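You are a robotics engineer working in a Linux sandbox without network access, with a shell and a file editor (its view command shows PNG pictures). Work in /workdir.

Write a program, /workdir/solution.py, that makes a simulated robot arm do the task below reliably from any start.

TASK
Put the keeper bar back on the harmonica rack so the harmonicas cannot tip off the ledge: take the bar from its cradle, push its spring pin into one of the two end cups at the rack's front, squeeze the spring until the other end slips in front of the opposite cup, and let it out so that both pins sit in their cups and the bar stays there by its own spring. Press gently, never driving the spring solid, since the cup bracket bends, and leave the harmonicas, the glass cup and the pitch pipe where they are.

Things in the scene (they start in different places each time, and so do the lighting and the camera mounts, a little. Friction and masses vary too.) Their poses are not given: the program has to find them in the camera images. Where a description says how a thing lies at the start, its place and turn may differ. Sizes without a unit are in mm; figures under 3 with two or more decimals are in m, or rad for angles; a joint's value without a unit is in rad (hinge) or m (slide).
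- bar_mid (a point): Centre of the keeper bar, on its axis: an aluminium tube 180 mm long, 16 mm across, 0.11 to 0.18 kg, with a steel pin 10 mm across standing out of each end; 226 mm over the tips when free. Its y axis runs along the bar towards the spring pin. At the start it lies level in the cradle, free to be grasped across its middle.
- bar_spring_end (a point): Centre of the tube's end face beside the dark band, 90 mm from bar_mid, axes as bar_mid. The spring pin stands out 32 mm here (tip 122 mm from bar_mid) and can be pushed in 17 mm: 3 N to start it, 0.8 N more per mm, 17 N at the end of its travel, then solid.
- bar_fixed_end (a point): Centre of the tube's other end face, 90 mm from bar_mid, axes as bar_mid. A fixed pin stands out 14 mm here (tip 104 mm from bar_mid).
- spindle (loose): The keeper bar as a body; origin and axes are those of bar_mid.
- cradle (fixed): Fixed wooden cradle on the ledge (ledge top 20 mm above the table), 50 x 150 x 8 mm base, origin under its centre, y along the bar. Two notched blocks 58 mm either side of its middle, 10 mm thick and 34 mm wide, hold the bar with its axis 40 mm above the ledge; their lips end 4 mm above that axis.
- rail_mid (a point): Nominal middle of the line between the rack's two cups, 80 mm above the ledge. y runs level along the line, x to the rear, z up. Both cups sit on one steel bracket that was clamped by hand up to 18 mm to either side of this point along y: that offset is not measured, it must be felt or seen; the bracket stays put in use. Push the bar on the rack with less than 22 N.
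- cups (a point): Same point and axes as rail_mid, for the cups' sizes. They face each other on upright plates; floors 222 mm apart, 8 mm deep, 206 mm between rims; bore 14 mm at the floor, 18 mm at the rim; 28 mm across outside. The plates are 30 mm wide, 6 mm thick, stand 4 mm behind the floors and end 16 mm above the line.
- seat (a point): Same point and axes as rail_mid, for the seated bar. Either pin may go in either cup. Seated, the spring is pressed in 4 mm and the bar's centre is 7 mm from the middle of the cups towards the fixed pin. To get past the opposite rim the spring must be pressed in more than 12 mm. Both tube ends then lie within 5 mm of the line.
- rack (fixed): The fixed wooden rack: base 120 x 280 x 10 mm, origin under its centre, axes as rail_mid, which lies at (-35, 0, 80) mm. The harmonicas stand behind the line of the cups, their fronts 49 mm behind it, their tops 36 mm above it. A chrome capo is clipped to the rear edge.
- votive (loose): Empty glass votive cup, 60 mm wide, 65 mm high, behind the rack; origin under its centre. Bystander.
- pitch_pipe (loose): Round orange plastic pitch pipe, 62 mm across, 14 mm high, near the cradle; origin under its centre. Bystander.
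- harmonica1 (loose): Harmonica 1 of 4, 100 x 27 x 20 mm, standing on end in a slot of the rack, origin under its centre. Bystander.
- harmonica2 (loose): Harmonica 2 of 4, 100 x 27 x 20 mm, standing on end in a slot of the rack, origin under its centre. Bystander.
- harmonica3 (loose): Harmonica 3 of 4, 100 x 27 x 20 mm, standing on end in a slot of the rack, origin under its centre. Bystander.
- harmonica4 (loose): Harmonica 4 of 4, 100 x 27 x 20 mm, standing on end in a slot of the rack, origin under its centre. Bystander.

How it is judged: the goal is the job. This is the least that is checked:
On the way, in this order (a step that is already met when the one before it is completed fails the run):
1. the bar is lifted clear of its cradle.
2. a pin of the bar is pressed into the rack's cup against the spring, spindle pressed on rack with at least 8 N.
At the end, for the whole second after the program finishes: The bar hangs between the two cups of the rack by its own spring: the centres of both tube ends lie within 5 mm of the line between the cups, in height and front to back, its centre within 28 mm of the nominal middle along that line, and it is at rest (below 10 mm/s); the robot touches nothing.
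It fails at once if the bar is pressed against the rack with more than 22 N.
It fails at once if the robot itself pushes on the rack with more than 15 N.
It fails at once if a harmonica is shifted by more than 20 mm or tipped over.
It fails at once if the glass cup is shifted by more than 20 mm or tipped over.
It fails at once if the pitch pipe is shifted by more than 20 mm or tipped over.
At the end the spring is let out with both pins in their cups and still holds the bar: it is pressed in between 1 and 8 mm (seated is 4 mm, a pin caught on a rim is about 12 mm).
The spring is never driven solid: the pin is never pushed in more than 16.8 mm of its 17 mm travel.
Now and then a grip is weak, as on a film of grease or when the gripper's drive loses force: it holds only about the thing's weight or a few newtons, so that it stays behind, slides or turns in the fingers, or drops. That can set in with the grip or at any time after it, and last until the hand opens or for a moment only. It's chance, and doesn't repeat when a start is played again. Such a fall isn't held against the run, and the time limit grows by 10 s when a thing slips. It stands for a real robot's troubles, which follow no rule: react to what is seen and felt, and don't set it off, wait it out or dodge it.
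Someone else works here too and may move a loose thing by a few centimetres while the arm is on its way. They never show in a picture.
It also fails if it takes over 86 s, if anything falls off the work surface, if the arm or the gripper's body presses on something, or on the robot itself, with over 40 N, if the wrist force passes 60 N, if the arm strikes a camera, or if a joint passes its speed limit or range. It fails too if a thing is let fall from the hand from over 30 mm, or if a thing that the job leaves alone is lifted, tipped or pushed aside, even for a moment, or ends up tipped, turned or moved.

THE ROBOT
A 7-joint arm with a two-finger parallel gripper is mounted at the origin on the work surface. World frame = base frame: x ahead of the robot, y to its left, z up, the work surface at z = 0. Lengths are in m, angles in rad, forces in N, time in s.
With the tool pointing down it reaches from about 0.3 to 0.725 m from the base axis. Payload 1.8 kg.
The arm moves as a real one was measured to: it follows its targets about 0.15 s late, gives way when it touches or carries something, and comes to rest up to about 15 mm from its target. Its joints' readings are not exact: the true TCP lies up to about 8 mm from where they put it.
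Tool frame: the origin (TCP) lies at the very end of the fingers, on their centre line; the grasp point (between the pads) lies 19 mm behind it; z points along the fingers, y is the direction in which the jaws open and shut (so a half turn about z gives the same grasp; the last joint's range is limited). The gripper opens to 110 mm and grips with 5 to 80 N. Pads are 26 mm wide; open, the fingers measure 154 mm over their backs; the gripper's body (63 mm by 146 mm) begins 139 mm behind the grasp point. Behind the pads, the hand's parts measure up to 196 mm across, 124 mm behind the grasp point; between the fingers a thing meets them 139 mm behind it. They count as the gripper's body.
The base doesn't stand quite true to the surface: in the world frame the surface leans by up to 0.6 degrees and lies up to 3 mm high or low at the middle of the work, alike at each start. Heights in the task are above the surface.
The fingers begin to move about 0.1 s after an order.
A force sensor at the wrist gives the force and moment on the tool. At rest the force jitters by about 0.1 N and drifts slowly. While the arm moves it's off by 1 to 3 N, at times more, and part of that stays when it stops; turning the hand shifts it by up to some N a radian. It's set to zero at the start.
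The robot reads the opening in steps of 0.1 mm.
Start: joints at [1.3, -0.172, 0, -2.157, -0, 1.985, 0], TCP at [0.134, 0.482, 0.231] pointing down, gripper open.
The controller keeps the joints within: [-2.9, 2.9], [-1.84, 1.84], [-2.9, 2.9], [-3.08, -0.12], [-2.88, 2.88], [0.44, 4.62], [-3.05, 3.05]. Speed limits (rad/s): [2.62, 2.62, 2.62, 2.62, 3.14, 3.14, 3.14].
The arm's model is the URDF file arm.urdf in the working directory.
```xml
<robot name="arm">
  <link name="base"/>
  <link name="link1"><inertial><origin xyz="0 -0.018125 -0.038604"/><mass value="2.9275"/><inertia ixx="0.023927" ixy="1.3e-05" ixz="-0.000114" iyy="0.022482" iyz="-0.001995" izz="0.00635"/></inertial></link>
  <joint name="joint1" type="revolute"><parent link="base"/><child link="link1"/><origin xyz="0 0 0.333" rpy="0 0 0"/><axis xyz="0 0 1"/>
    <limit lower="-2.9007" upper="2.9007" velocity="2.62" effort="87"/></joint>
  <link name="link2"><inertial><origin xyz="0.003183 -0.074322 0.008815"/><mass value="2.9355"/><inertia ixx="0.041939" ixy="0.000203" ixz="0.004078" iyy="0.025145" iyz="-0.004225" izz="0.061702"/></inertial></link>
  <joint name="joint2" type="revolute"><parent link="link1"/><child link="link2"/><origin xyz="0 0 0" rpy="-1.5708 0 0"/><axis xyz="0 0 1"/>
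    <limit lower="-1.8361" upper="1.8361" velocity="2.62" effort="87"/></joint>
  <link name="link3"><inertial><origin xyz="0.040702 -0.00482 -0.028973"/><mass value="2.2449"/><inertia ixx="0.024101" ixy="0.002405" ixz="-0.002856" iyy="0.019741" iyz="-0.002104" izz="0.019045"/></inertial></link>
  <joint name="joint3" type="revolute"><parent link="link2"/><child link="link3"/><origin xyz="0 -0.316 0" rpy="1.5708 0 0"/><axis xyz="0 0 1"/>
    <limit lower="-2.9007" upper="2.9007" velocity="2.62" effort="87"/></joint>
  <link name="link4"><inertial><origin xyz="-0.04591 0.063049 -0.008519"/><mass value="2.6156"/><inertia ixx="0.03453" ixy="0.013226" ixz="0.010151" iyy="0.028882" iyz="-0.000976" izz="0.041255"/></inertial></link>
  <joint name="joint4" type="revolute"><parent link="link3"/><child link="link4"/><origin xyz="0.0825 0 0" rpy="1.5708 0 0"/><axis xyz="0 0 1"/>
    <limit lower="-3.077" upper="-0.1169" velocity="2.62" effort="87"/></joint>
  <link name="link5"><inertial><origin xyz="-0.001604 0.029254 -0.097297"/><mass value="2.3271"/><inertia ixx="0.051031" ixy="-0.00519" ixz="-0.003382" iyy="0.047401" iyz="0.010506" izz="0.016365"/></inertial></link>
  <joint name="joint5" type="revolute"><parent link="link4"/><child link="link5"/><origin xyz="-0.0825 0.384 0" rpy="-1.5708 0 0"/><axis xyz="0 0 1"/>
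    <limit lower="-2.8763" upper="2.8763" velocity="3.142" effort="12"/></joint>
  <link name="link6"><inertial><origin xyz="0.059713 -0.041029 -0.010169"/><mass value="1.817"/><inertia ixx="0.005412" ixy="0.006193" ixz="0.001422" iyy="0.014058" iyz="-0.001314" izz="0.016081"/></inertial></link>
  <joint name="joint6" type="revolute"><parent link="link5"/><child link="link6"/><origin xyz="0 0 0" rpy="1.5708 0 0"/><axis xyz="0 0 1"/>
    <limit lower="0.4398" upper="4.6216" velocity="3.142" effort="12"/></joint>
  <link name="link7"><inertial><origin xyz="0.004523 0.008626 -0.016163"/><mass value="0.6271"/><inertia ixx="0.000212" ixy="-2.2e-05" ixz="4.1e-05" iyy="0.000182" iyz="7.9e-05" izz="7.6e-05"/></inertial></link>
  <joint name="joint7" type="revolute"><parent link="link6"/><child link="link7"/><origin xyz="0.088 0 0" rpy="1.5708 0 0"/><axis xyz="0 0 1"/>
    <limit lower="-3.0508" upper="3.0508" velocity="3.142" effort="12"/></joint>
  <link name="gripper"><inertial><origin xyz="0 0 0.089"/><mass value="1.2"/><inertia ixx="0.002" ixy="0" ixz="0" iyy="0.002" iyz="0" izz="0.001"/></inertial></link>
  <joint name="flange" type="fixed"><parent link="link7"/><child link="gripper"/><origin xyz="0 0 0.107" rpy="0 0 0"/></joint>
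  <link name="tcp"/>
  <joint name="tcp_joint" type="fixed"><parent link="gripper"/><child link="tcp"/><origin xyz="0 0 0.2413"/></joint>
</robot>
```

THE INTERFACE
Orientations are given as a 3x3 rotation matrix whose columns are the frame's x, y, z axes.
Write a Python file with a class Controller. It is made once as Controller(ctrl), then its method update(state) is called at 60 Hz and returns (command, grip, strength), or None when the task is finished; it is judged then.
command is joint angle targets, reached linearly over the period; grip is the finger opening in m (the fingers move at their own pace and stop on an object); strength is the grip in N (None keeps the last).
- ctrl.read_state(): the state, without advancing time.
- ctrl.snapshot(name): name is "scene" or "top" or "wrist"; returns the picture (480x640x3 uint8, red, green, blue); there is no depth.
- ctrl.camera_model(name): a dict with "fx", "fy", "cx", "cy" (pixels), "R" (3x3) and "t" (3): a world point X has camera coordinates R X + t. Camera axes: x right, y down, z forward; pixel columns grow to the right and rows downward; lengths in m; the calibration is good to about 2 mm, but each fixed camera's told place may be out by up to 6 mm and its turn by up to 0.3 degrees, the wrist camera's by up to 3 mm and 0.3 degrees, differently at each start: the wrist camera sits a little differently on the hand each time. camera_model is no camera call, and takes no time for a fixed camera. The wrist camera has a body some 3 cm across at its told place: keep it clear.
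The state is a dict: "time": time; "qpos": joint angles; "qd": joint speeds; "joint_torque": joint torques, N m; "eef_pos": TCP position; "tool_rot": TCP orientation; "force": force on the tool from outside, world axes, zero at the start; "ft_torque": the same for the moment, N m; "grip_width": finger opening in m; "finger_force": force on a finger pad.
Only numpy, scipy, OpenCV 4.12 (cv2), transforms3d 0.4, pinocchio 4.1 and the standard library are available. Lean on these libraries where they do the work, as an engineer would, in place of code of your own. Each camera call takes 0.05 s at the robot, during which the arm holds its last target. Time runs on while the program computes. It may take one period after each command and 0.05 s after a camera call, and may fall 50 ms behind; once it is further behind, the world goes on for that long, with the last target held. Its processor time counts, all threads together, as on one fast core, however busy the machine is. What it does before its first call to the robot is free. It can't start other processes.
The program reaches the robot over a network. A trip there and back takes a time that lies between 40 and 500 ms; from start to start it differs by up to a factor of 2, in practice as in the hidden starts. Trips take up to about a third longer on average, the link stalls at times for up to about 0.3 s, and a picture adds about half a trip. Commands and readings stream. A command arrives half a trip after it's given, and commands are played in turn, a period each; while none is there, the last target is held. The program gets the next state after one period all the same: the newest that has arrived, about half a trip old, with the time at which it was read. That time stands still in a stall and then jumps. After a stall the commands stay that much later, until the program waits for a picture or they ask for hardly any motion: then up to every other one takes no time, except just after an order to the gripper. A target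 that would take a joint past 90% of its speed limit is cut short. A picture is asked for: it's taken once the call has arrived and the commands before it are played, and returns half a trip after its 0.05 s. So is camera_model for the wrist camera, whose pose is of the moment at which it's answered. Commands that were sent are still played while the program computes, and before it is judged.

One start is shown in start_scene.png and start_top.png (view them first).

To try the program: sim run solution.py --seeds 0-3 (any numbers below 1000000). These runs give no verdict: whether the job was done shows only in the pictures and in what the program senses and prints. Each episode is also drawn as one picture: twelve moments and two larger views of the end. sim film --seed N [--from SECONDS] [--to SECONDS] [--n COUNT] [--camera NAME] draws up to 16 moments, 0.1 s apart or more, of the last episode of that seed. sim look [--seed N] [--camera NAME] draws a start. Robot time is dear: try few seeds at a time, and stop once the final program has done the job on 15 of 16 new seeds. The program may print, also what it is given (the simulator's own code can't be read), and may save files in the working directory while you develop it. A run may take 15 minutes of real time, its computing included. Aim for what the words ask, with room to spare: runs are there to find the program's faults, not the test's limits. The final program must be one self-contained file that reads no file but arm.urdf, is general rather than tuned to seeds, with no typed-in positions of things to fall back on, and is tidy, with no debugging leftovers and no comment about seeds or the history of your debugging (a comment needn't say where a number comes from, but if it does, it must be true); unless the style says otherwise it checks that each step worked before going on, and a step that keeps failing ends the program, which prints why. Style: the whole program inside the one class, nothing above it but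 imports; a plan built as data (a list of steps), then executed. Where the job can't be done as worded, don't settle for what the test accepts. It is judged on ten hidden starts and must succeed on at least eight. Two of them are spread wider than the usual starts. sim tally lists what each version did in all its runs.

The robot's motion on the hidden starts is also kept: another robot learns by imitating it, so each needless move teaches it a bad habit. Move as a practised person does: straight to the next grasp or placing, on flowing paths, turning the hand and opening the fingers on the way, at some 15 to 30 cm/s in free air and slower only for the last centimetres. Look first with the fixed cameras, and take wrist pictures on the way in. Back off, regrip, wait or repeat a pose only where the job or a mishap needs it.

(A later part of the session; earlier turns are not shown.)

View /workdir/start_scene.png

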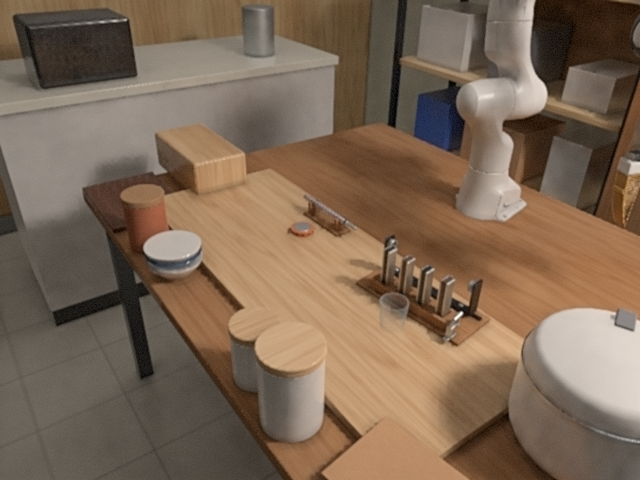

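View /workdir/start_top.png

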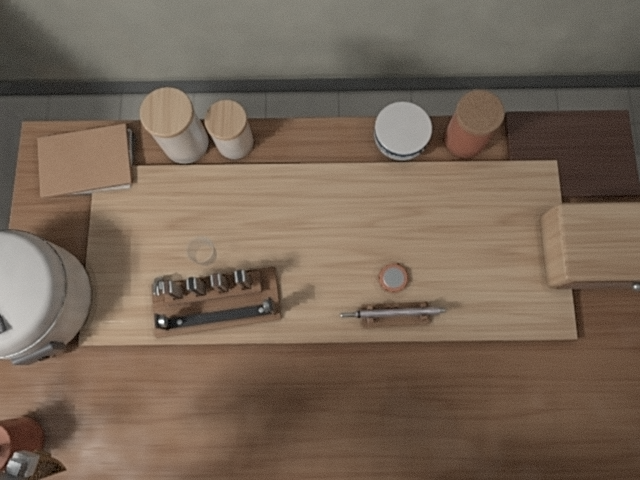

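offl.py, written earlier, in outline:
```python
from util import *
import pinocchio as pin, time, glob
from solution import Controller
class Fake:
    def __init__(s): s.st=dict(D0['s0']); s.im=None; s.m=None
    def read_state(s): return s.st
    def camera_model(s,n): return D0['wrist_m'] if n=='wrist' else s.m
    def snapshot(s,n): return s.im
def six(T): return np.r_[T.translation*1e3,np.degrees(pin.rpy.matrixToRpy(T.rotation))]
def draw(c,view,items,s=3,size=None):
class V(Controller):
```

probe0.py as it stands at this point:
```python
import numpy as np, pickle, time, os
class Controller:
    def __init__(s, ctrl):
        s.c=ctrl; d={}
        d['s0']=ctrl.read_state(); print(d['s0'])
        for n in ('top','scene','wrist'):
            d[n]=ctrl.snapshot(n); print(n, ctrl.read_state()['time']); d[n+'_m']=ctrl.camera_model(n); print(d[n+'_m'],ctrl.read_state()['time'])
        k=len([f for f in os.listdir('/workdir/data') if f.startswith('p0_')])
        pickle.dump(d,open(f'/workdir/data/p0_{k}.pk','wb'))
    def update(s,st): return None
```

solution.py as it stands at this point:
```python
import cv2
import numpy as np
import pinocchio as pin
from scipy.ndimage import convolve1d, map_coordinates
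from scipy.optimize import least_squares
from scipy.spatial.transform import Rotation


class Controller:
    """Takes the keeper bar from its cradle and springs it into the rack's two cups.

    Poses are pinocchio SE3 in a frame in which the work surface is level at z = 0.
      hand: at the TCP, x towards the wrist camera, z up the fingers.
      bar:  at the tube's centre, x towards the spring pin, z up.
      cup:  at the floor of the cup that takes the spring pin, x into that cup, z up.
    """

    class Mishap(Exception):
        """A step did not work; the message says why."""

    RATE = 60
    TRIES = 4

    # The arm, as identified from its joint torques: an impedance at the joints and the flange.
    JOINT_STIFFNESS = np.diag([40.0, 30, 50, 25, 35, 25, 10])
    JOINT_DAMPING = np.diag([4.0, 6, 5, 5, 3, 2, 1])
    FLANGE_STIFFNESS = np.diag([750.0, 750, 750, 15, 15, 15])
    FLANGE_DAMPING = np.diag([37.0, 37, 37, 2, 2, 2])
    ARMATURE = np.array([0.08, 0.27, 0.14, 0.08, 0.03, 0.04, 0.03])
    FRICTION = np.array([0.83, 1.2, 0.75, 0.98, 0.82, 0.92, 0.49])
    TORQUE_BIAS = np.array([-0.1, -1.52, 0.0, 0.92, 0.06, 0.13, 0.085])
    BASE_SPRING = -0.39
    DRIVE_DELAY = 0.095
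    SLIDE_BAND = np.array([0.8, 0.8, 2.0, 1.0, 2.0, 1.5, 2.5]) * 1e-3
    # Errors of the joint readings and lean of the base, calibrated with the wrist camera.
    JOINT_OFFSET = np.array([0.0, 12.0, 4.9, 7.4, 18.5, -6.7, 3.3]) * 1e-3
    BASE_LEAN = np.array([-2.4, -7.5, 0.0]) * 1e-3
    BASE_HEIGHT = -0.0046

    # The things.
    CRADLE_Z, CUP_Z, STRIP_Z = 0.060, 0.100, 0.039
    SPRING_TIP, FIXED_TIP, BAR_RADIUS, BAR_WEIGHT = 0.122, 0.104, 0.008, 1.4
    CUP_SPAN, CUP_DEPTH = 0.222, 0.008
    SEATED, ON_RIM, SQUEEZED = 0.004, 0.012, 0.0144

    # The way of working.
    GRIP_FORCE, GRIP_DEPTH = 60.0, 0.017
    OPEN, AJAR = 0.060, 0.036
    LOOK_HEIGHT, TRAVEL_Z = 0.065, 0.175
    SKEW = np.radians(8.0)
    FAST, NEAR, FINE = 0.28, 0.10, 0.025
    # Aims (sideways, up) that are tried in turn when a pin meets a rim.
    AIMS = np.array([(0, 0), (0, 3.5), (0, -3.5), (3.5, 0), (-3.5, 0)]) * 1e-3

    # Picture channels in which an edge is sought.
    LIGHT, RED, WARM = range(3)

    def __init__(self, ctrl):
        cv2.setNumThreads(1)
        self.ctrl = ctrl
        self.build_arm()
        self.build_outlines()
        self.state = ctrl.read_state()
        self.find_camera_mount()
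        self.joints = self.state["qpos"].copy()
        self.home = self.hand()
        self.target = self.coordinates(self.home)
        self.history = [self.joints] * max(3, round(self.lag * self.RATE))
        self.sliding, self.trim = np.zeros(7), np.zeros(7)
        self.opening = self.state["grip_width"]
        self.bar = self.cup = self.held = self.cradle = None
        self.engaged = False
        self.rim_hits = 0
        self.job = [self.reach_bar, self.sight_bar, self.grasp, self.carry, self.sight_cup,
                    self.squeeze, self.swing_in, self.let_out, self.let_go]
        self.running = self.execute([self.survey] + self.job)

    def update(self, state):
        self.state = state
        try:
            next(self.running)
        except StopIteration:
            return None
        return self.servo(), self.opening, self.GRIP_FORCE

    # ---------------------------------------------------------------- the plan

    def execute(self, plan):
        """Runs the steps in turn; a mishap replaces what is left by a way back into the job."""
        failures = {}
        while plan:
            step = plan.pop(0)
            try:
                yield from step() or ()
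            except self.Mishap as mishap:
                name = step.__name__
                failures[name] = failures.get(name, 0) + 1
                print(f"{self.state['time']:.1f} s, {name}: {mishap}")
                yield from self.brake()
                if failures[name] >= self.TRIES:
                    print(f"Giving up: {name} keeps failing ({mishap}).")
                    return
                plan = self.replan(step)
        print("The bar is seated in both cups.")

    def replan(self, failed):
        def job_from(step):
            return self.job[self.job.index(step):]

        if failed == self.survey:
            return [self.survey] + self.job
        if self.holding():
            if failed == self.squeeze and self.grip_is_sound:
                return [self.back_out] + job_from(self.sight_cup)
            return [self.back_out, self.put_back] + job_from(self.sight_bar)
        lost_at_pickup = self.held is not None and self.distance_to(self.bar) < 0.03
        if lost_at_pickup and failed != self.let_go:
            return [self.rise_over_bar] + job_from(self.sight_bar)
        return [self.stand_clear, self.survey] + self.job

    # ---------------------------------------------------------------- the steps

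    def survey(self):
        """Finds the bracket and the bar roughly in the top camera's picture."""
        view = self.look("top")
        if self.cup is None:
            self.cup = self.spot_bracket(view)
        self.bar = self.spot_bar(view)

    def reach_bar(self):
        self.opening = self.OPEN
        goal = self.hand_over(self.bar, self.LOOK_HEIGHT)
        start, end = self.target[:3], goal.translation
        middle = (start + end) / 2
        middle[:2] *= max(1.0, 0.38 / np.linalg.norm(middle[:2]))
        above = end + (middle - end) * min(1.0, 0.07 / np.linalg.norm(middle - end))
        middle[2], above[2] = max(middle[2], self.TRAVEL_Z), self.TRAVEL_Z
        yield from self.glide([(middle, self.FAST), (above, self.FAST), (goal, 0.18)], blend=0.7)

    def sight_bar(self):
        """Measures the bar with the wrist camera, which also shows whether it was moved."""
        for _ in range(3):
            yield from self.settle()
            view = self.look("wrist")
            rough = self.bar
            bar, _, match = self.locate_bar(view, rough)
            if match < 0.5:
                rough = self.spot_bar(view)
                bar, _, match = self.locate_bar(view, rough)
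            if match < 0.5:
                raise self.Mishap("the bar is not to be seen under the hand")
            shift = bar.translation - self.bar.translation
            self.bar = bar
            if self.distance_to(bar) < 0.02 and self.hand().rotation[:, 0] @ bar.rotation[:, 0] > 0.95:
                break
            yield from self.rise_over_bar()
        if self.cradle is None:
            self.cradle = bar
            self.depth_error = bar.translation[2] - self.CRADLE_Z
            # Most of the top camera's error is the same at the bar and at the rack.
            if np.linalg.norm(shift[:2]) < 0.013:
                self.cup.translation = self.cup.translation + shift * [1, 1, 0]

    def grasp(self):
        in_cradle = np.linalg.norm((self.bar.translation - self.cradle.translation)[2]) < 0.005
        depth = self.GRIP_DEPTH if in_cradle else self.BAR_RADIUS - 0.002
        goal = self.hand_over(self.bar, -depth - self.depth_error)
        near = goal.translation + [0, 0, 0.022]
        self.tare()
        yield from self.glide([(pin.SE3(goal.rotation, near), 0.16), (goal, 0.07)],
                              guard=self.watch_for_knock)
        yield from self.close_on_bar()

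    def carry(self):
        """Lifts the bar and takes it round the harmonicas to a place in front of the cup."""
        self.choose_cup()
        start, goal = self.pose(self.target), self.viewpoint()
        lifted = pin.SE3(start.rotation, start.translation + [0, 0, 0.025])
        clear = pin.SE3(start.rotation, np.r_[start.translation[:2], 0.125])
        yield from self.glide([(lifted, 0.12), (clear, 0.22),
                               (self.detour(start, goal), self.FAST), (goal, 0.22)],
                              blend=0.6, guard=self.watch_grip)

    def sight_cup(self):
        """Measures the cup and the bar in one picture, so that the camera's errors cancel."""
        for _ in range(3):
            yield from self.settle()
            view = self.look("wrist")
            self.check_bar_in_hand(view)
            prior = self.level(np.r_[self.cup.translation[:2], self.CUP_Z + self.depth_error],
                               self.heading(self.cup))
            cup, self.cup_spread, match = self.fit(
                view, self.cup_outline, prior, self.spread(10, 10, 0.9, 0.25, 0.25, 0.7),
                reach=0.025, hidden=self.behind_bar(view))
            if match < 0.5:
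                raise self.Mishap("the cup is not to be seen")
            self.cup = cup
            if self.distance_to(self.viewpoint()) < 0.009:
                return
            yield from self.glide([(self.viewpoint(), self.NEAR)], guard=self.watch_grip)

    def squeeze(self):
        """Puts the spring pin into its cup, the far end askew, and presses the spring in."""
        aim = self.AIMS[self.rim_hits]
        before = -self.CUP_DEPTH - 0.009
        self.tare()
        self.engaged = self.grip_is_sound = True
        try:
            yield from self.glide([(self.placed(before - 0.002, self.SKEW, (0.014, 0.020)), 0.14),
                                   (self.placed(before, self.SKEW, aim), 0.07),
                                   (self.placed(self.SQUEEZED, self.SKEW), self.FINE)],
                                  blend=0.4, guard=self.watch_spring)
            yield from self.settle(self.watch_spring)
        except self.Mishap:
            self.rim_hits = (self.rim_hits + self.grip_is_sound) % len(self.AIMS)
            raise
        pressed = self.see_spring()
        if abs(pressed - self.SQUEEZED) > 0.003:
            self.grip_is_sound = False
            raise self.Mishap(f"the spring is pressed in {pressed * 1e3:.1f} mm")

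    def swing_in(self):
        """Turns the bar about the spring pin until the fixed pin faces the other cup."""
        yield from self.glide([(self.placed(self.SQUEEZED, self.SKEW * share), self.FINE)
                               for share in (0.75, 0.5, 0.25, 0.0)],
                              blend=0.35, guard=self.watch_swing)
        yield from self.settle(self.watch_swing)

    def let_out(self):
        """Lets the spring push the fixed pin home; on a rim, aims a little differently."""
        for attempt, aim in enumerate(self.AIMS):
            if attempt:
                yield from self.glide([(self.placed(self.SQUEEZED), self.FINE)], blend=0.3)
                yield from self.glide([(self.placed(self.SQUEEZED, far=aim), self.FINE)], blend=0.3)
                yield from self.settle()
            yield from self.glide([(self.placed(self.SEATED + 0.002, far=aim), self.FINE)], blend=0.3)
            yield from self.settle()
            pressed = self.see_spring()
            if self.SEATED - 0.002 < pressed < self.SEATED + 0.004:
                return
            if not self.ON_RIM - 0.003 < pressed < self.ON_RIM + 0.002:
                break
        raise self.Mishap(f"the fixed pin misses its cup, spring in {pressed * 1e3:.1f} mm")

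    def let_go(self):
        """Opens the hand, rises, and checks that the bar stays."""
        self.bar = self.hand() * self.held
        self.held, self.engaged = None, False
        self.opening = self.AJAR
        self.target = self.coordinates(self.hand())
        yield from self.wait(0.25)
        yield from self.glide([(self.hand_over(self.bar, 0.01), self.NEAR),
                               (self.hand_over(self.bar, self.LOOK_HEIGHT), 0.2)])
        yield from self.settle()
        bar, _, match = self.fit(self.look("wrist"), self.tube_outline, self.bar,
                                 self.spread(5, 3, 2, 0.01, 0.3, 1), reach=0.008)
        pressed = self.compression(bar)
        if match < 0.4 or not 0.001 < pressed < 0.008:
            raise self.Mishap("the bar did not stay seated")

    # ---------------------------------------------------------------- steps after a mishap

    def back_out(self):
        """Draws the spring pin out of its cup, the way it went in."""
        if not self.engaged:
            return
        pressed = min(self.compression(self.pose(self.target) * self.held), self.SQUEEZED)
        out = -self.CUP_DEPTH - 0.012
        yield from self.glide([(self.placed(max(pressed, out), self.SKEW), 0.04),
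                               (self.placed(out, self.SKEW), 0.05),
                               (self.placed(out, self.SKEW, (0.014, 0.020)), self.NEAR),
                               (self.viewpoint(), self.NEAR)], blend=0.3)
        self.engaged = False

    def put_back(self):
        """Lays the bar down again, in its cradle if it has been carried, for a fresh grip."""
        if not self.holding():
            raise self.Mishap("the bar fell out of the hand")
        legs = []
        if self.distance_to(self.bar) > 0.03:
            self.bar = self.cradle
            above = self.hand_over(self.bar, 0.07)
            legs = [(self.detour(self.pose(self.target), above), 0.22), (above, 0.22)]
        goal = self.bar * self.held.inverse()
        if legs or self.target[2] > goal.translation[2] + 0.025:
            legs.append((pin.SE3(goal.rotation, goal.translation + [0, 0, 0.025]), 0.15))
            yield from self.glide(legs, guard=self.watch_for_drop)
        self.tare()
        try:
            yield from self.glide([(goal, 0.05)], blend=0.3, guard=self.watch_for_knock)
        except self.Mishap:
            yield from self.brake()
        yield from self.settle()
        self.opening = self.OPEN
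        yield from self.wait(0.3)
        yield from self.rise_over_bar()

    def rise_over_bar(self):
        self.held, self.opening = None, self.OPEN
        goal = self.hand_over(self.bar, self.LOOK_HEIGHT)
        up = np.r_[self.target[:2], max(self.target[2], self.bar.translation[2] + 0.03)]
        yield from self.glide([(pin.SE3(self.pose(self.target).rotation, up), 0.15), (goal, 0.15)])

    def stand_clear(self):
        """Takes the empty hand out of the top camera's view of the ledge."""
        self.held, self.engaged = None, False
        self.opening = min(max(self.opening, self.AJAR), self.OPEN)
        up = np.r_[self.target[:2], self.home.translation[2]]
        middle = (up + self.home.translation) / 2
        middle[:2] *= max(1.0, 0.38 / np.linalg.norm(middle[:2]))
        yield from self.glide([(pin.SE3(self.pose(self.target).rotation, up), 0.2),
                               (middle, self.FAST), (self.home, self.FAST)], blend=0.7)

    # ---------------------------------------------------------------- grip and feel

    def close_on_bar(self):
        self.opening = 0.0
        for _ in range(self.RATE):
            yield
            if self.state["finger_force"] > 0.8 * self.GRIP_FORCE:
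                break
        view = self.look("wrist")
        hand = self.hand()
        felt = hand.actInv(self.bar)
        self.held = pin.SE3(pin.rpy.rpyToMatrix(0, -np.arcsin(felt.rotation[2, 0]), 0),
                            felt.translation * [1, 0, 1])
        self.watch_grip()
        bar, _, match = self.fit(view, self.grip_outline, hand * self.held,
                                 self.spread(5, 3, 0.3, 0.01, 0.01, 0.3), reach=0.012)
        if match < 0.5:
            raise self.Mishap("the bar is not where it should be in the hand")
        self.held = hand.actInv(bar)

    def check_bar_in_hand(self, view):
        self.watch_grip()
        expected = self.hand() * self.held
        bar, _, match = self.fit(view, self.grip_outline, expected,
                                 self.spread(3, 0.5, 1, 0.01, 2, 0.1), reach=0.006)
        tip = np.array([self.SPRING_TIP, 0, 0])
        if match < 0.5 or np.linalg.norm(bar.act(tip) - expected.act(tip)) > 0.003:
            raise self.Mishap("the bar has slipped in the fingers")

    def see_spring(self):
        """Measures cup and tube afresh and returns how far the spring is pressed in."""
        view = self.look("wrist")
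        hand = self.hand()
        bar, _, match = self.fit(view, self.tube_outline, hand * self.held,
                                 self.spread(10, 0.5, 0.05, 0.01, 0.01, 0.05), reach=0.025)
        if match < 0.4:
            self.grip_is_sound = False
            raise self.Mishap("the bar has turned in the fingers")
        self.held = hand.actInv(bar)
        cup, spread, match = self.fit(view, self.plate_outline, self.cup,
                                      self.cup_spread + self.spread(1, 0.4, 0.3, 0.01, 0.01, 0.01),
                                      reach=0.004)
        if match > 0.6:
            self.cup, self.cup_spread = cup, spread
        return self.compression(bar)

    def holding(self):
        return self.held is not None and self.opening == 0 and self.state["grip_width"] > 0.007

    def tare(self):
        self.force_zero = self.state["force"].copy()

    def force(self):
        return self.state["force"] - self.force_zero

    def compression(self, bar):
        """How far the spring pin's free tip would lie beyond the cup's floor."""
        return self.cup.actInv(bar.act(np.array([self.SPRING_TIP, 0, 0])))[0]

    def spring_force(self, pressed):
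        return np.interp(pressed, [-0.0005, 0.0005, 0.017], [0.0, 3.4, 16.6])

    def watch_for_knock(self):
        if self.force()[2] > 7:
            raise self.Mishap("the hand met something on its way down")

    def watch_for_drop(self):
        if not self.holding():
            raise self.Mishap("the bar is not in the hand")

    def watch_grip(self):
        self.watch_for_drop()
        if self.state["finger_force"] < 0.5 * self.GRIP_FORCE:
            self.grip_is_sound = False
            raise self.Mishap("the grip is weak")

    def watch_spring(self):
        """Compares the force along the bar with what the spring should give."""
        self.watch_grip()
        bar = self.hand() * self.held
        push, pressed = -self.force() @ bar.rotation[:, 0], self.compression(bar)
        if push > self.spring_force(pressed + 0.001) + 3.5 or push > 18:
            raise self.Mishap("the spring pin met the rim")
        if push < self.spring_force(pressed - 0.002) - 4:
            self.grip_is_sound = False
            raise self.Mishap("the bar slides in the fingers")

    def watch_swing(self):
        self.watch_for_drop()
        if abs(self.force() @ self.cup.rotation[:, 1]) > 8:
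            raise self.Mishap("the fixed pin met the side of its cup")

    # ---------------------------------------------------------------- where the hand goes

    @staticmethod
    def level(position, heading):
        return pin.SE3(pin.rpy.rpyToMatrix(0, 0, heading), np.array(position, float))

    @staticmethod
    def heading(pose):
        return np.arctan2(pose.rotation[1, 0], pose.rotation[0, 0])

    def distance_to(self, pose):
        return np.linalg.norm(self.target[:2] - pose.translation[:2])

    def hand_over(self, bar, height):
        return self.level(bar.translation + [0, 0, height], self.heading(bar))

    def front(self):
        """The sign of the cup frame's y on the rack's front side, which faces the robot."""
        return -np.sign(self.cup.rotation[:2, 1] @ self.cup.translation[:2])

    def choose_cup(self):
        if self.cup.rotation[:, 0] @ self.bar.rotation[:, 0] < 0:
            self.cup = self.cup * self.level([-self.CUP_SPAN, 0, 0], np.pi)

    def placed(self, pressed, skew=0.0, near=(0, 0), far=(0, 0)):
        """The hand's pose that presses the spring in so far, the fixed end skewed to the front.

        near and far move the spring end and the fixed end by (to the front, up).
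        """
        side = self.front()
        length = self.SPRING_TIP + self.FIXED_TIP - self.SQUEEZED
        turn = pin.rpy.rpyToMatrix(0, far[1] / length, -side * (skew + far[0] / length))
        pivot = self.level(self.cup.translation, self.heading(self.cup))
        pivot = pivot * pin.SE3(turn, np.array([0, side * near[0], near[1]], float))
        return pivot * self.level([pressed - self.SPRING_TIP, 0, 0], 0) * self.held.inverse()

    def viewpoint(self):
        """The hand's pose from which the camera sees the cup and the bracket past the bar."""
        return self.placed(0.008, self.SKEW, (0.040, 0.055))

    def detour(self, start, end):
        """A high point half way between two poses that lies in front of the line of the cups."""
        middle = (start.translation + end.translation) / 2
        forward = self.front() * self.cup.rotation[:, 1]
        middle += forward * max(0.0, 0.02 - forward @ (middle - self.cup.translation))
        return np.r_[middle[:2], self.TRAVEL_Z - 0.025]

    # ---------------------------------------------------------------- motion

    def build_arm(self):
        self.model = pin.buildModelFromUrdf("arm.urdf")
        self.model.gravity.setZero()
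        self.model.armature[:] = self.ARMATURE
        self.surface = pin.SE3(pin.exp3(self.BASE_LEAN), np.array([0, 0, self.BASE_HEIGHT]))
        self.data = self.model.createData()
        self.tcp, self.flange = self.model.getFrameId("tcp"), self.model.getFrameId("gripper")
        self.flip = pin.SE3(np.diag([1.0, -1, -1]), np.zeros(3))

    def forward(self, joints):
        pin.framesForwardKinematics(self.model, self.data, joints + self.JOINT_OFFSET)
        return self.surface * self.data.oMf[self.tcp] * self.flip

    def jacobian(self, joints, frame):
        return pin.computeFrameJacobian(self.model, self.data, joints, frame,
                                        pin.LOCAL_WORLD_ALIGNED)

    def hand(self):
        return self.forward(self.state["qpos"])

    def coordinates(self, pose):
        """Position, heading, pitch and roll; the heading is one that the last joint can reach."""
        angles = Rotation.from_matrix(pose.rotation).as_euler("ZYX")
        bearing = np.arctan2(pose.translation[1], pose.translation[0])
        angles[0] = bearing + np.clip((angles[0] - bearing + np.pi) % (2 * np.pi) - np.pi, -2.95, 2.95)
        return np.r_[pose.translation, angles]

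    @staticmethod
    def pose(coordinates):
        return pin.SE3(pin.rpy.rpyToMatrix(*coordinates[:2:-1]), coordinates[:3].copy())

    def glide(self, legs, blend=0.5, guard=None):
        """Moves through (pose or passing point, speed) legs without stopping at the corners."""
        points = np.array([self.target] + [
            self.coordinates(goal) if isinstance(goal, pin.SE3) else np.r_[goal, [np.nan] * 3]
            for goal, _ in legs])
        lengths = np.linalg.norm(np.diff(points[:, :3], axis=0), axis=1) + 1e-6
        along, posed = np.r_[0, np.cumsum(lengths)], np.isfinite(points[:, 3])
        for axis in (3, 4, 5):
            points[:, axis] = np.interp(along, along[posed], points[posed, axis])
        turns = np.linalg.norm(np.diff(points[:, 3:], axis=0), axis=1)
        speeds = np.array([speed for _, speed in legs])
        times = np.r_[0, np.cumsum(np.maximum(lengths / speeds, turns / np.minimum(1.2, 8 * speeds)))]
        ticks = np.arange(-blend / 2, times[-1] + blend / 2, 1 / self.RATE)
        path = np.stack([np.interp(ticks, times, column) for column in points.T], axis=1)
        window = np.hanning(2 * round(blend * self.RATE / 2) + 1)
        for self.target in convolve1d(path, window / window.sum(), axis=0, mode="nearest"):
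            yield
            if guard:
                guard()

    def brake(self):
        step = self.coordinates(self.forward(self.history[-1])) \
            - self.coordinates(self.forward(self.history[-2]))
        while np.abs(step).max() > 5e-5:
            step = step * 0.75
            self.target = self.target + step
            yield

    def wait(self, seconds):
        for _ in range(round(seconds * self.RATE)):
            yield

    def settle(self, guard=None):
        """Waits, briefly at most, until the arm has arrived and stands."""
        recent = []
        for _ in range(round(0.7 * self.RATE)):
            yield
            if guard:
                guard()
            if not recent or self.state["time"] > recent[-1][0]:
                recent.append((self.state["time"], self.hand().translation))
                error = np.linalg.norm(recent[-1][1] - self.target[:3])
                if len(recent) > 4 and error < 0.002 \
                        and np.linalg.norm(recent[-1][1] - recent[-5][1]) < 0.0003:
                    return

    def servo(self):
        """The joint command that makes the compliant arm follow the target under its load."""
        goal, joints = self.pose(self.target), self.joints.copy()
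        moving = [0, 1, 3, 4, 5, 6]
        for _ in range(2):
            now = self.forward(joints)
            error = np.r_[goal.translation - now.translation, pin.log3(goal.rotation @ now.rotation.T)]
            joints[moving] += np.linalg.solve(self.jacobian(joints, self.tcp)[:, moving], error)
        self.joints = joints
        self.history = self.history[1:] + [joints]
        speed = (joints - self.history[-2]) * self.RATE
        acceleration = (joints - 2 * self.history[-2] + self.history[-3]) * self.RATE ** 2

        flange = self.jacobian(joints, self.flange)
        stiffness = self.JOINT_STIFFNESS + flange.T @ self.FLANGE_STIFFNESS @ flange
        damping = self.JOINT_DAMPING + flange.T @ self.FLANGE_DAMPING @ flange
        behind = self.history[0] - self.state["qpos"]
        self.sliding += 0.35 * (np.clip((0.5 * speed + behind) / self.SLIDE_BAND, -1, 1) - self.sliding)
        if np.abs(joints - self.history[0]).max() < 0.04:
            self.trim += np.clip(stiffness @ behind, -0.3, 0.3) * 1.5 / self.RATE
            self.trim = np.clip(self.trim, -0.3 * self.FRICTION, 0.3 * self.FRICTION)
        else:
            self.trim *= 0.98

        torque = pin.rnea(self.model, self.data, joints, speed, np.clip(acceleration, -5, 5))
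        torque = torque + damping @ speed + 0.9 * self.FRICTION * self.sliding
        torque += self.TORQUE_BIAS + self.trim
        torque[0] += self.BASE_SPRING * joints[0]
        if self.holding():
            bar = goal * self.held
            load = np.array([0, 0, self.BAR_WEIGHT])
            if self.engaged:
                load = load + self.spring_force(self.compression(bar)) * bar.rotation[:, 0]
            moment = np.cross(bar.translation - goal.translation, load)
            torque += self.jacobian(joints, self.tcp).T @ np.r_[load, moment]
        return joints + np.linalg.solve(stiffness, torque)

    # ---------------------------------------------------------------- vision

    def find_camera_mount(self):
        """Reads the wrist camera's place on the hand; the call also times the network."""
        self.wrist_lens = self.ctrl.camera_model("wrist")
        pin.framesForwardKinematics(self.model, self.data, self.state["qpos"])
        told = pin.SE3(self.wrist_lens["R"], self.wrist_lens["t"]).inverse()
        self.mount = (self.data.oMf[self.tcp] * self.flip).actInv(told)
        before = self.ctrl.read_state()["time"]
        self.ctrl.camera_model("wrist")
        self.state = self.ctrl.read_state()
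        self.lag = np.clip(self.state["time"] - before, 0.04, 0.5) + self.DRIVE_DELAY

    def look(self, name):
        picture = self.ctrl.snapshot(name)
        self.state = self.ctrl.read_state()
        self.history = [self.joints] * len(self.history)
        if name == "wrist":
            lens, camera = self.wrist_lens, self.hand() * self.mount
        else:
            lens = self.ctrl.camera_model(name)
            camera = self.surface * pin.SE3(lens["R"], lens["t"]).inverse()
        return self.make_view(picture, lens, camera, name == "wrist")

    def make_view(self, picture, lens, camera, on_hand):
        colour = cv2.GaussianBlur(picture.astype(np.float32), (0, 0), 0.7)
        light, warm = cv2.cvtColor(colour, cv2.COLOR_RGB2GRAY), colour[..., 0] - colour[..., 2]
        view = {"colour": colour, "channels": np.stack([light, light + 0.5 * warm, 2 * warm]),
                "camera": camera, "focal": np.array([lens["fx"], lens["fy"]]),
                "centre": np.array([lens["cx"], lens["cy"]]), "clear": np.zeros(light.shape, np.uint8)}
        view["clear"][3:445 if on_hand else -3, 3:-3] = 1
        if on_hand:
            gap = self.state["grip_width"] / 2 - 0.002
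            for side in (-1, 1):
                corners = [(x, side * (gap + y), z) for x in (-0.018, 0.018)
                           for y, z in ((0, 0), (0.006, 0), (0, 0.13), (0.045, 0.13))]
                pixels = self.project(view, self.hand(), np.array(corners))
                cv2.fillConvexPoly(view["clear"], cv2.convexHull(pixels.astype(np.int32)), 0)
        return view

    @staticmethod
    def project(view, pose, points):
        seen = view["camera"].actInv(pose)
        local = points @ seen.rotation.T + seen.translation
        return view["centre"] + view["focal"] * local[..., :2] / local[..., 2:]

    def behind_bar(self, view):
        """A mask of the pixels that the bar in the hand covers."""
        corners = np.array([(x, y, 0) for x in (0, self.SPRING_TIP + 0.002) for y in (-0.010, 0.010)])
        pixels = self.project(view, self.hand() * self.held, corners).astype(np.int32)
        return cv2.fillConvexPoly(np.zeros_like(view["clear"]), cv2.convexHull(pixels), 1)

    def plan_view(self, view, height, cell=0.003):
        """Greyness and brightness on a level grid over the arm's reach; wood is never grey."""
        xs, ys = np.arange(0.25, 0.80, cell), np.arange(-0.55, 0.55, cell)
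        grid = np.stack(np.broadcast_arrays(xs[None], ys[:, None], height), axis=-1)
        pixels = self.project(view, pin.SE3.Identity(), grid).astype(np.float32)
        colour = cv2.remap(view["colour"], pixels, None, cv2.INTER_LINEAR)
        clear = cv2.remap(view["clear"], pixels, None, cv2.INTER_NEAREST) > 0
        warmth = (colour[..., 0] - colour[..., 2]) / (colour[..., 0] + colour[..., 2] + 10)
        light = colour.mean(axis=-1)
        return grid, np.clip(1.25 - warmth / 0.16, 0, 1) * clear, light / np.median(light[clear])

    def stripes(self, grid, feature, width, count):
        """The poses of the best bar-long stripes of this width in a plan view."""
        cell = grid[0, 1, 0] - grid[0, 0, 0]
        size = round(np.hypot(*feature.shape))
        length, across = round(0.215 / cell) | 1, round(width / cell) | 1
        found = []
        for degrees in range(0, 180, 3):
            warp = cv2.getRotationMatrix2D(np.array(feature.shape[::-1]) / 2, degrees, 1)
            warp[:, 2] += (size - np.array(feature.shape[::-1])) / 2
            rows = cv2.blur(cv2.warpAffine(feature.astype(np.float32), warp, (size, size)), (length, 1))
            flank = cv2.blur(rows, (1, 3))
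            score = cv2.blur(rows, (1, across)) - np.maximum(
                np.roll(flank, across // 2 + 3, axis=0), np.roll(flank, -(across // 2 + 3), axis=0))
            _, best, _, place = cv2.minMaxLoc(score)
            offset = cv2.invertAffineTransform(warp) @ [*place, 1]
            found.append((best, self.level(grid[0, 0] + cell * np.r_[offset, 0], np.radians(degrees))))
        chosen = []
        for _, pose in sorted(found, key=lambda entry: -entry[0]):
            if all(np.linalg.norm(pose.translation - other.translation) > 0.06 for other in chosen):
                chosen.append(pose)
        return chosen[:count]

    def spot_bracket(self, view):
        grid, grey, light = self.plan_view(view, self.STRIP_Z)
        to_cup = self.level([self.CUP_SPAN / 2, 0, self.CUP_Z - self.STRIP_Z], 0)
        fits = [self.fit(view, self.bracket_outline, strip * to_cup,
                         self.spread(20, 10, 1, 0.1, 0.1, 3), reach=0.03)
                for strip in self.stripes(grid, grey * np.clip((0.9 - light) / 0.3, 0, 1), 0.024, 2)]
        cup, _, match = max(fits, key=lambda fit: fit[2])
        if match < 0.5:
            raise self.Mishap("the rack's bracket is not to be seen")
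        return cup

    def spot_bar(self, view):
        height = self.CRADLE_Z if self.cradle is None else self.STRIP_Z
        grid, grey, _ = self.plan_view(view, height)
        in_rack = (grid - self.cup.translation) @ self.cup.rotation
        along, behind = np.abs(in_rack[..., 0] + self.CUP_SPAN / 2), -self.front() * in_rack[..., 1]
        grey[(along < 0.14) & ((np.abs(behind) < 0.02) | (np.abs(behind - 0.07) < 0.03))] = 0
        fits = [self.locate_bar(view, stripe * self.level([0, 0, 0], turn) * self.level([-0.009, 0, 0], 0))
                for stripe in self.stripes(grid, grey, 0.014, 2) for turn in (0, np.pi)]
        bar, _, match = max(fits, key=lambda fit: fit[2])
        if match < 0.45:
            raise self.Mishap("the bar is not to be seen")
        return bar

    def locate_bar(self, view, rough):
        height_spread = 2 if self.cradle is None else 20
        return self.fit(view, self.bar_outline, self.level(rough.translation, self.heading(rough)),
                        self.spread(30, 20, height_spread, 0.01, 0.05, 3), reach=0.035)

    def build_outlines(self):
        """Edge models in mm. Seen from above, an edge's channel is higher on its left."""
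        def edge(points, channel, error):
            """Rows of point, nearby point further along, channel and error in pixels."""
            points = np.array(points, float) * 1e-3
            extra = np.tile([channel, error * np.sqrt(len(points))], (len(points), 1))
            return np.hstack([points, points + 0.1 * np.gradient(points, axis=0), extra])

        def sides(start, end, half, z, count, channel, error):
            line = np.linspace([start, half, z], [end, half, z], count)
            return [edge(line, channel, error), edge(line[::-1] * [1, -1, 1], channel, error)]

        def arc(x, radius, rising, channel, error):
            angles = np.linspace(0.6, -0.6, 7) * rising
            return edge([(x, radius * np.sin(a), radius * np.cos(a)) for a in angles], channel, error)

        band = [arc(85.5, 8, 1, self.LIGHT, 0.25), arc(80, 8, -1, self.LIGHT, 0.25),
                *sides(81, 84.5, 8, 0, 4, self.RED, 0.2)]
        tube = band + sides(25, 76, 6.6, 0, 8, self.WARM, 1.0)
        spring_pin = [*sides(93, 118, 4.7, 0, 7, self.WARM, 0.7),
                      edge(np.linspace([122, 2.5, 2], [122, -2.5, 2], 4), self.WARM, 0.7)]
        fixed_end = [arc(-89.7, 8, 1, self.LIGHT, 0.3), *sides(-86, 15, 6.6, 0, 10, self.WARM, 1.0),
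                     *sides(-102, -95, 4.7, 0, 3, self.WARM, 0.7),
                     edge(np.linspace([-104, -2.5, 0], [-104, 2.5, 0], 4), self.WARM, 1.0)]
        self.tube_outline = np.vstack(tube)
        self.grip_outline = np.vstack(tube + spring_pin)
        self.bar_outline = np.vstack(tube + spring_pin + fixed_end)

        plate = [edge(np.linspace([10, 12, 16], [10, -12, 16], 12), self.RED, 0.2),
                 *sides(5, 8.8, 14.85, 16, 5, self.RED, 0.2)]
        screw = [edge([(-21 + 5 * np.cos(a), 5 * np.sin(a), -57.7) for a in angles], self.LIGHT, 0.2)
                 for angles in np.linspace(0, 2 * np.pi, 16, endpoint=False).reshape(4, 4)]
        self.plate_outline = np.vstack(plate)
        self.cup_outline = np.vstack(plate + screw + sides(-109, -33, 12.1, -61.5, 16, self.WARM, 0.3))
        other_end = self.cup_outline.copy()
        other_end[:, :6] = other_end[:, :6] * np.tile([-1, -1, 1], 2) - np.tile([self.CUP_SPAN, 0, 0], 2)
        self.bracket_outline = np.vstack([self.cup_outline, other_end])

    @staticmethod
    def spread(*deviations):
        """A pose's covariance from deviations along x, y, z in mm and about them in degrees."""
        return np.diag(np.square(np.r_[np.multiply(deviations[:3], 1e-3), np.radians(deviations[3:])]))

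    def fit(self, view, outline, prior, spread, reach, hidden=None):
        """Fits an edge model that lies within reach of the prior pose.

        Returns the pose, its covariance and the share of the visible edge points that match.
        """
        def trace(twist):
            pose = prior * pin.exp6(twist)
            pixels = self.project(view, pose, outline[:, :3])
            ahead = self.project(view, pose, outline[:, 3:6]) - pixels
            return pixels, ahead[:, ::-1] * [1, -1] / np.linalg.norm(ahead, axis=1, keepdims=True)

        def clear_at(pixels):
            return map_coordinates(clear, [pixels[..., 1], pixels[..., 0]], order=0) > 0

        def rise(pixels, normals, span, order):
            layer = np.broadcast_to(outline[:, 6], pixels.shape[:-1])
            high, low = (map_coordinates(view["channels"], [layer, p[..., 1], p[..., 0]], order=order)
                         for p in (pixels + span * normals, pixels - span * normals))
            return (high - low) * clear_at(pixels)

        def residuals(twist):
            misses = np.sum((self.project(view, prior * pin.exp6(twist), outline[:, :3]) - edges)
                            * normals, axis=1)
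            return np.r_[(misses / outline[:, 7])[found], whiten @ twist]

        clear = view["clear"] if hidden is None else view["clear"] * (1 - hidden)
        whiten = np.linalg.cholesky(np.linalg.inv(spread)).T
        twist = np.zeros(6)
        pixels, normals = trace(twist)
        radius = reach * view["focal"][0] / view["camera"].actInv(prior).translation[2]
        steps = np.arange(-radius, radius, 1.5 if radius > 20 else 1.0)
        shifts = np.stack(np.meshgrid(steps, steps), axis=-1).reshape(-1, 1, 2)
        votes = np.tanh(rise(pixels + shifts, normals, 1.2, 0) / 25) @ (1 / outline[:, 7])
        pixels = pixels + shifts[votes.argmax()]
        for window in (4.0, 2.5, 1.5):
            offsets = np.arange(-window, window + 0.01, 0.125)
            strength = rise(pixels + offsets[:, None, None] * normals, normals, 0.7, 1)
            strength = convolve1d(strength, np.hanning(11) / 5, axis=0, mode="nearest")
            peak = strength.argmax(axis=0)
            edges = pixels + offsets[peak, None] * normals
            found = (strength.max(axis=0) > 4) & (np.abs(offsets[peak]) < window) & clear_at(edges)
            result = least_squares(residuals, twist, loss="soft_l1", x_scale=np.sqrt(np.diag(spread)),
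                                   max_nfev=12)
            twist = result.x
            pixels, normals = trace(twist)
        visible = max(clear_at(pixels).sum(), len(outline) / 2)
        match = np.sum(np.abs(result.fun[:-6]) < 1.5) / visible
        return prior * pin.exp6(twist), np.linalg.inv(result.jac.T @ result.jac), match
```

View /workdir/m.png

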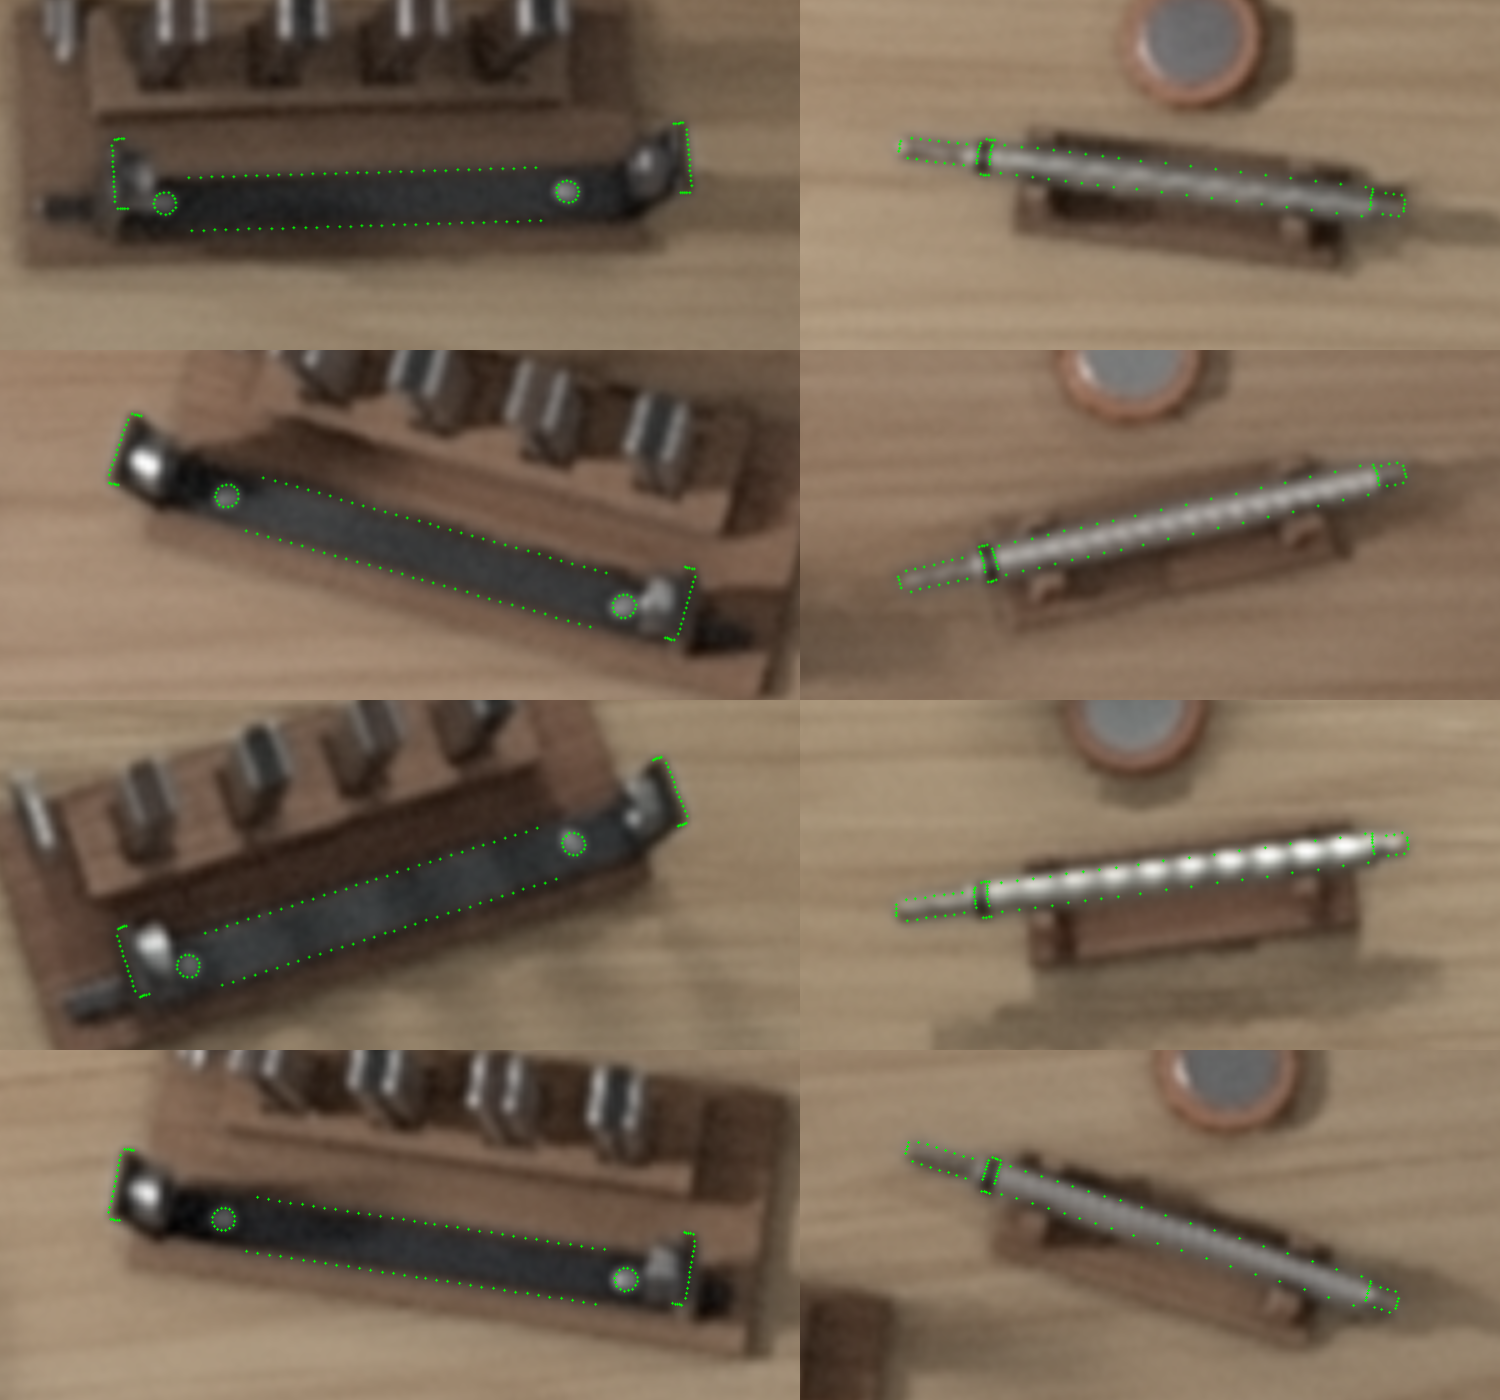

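```bash
cd /workdir; python - <<'E'
s=open('solution.py').read()
s=s.replace("""        visible = max(clear_at(pixels).sum(), len(outline) / 2)
        match = np.sum(np.abs(result.fun[:-6]) < 1.5) / visible
""","""        weights = 1 / outline[:, 7]
        visible = max(weights[clear_at(pixels)].sum(), weights.sum() / 2)
        match = weights[found][np.abs(result.fun[:-6]) < 1.5].sum() / visible
""")
open('solution.py','w').write(s)
E
cat > wrap.py <<'E'

import pickle, os, sys
Base = Controller
class Controller(Base):
    def __init__(s, ctrl):
        s.L=[]; s.P=[]; s.F=[]; s.stepname=''
        super().__init__(ctrl); print('lag %.3f'%s.lag)
    def make_view(s,picture,lens,camera,on_hand):
        s.P.append(dict(im=picture,lens=lens,cam=camera.homogeneous,on_hand=on_hand,st=dict(s.state),step=s.where(),i=len(s.L))); return super().make_view(picture,lens,camera,on_hand)
    def where(s):
        f=sys._getframe()
        while f and f.f_code.co_name!='execute': f=f.f_back
        return f.f_locals['step'].__name__ if f else ''
    def fit(s,view,outline,prior,spread,reach,hidden=None):
        r=super().fit(view,outline,prior,spread,reach,hidden)
        name=[k for k,v in vars(s).items() if v is outline][0]
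        s.F.append(dict(pic=len(s.P)-1,name=name,prior=prior.homogeneous,spread=spread,reach=reach,hidden=hidden,pose=r[0].homogeneous,cov=r[1],match=r[2])); return r
    def see_spring(s):
        c=super().see_spring(); print('%.1f seen c=%.1f F='%(s.state['time'],c*1e3),(s.force()@s.cup.rotation).round(1)); return c
    def update(s,st):
        try: r=super().update(st)
        except Exception:
            import traceback; traceback.print_exc(file=sys.stdout); r=None
        fr=s.running.gi_frame
        l=dict(st,target=s.target.copy(),q=s.joints.copy(),e=s.history[0]-st['qpos'],hand=s.hand().homogeneous,want=s.forward(s.history[0]).homogeneous,trim=s.trim.copy(),step=fr.f_locals['step'].__name__ if fr else '',cmd=r[0] if r else None)
        if s.held is not None and s.engaged:
            b=s.hand()*s.held; l.update(tip=s.cup.actInv(b.act(np.array([.1076,0,0]))),far=(s.level(s.cup.translation,s.heading(s.cup))).actInv(b.act(np.array([-.104,0,0]))),c=s.compression(b),f=s.force()@s.cup.rotation)
        s.L.append(l)
        if r is None:
            fn='/workdir/data/r_%03d.pk'%len([f for f in os.listdir('/workdir/data') if f.startswith('r_')])
            pickle.dump(dict(L=s.L,P=s.P,F=s.F),open(fn,'wb')); print(fn)
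        return r
E
cat > rep.py <<'E'
from offl import *
import sys
d=load(f'data/r_{int(sys.argv[1]):03d}.pk'); mode=sys.argv[2] if len(sys.argv)>2 else 'fs'
L=d['L']; c=Controller(Fake()); np.set_printoptions(precision=1)
if 's' in mode:
    print([(l['step'],round(l['time'],1)) for l,k in zip(L,[{'step':0}]+L) if l['step']!=k['step']])
if 'f' in mode:
    o=[]
    for i,p in enumerate(d['P']):
        c.state=p['st']; v=c.make_view(p['im'],p['lens'],pin.SE3(p['cam']),p['on_hand']); it=[]
        for f in d['F']:
            if f['pic']==i and (p['on_hand'] or f['match']>.7):
                T=pin.SE3(f['pose']); print('%.1f'%p['st']['time'],p['step'],f['name'],six(T),'d',six(pin.SE3(f['prior']).actInv(T)),'m %.2f'%f['match'],'qd',abs(p['st']['qd']).max().round(3)); it.append((getattr(c,f['name']),T))
        if p['on_hand']: im=draw(c,v,it,2); o.append(im[:900,500:960])
    o+=[o[0]*0]*(-len(o)%4); save('m.png',np.vstack([np.hstack(o[i:i+4]) for i in range(0,len(o),4)]))
if 'l' in mode:
    for l in L[::5]:
        if 'c' in l: print('%.2f'%l['time'],l['step'][:7],'c %.1f'%(l['c']*1e3),'exp %.1f'%c.spring_force(l['c']),'f',l['f'],'tip',l['tip'][1:]*1e3,'far',l['far'][1:]*1e3,'err',(l['hand']-l['want'])[:3,3]*1e3,l['e']*1e3,'%.0f'%l['finger_force'])
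if 'a' in mode:
    for l in L[::8]:
        if 'c' not in l: print('%.2f'%l['time'],l['step'][:7],l['target'][:3]*1e3,'err',(l['hand']-l['want'])[:3,3]*1e3,l['e']*1e3,l['force'],'%.1f %.0f'%(l['grip_width']*1e3,l['finger_force']))
E
cat solution.py wrap.py > dev.py; sim run dev.py --seeds 0; python rep.py 0 sfla
```

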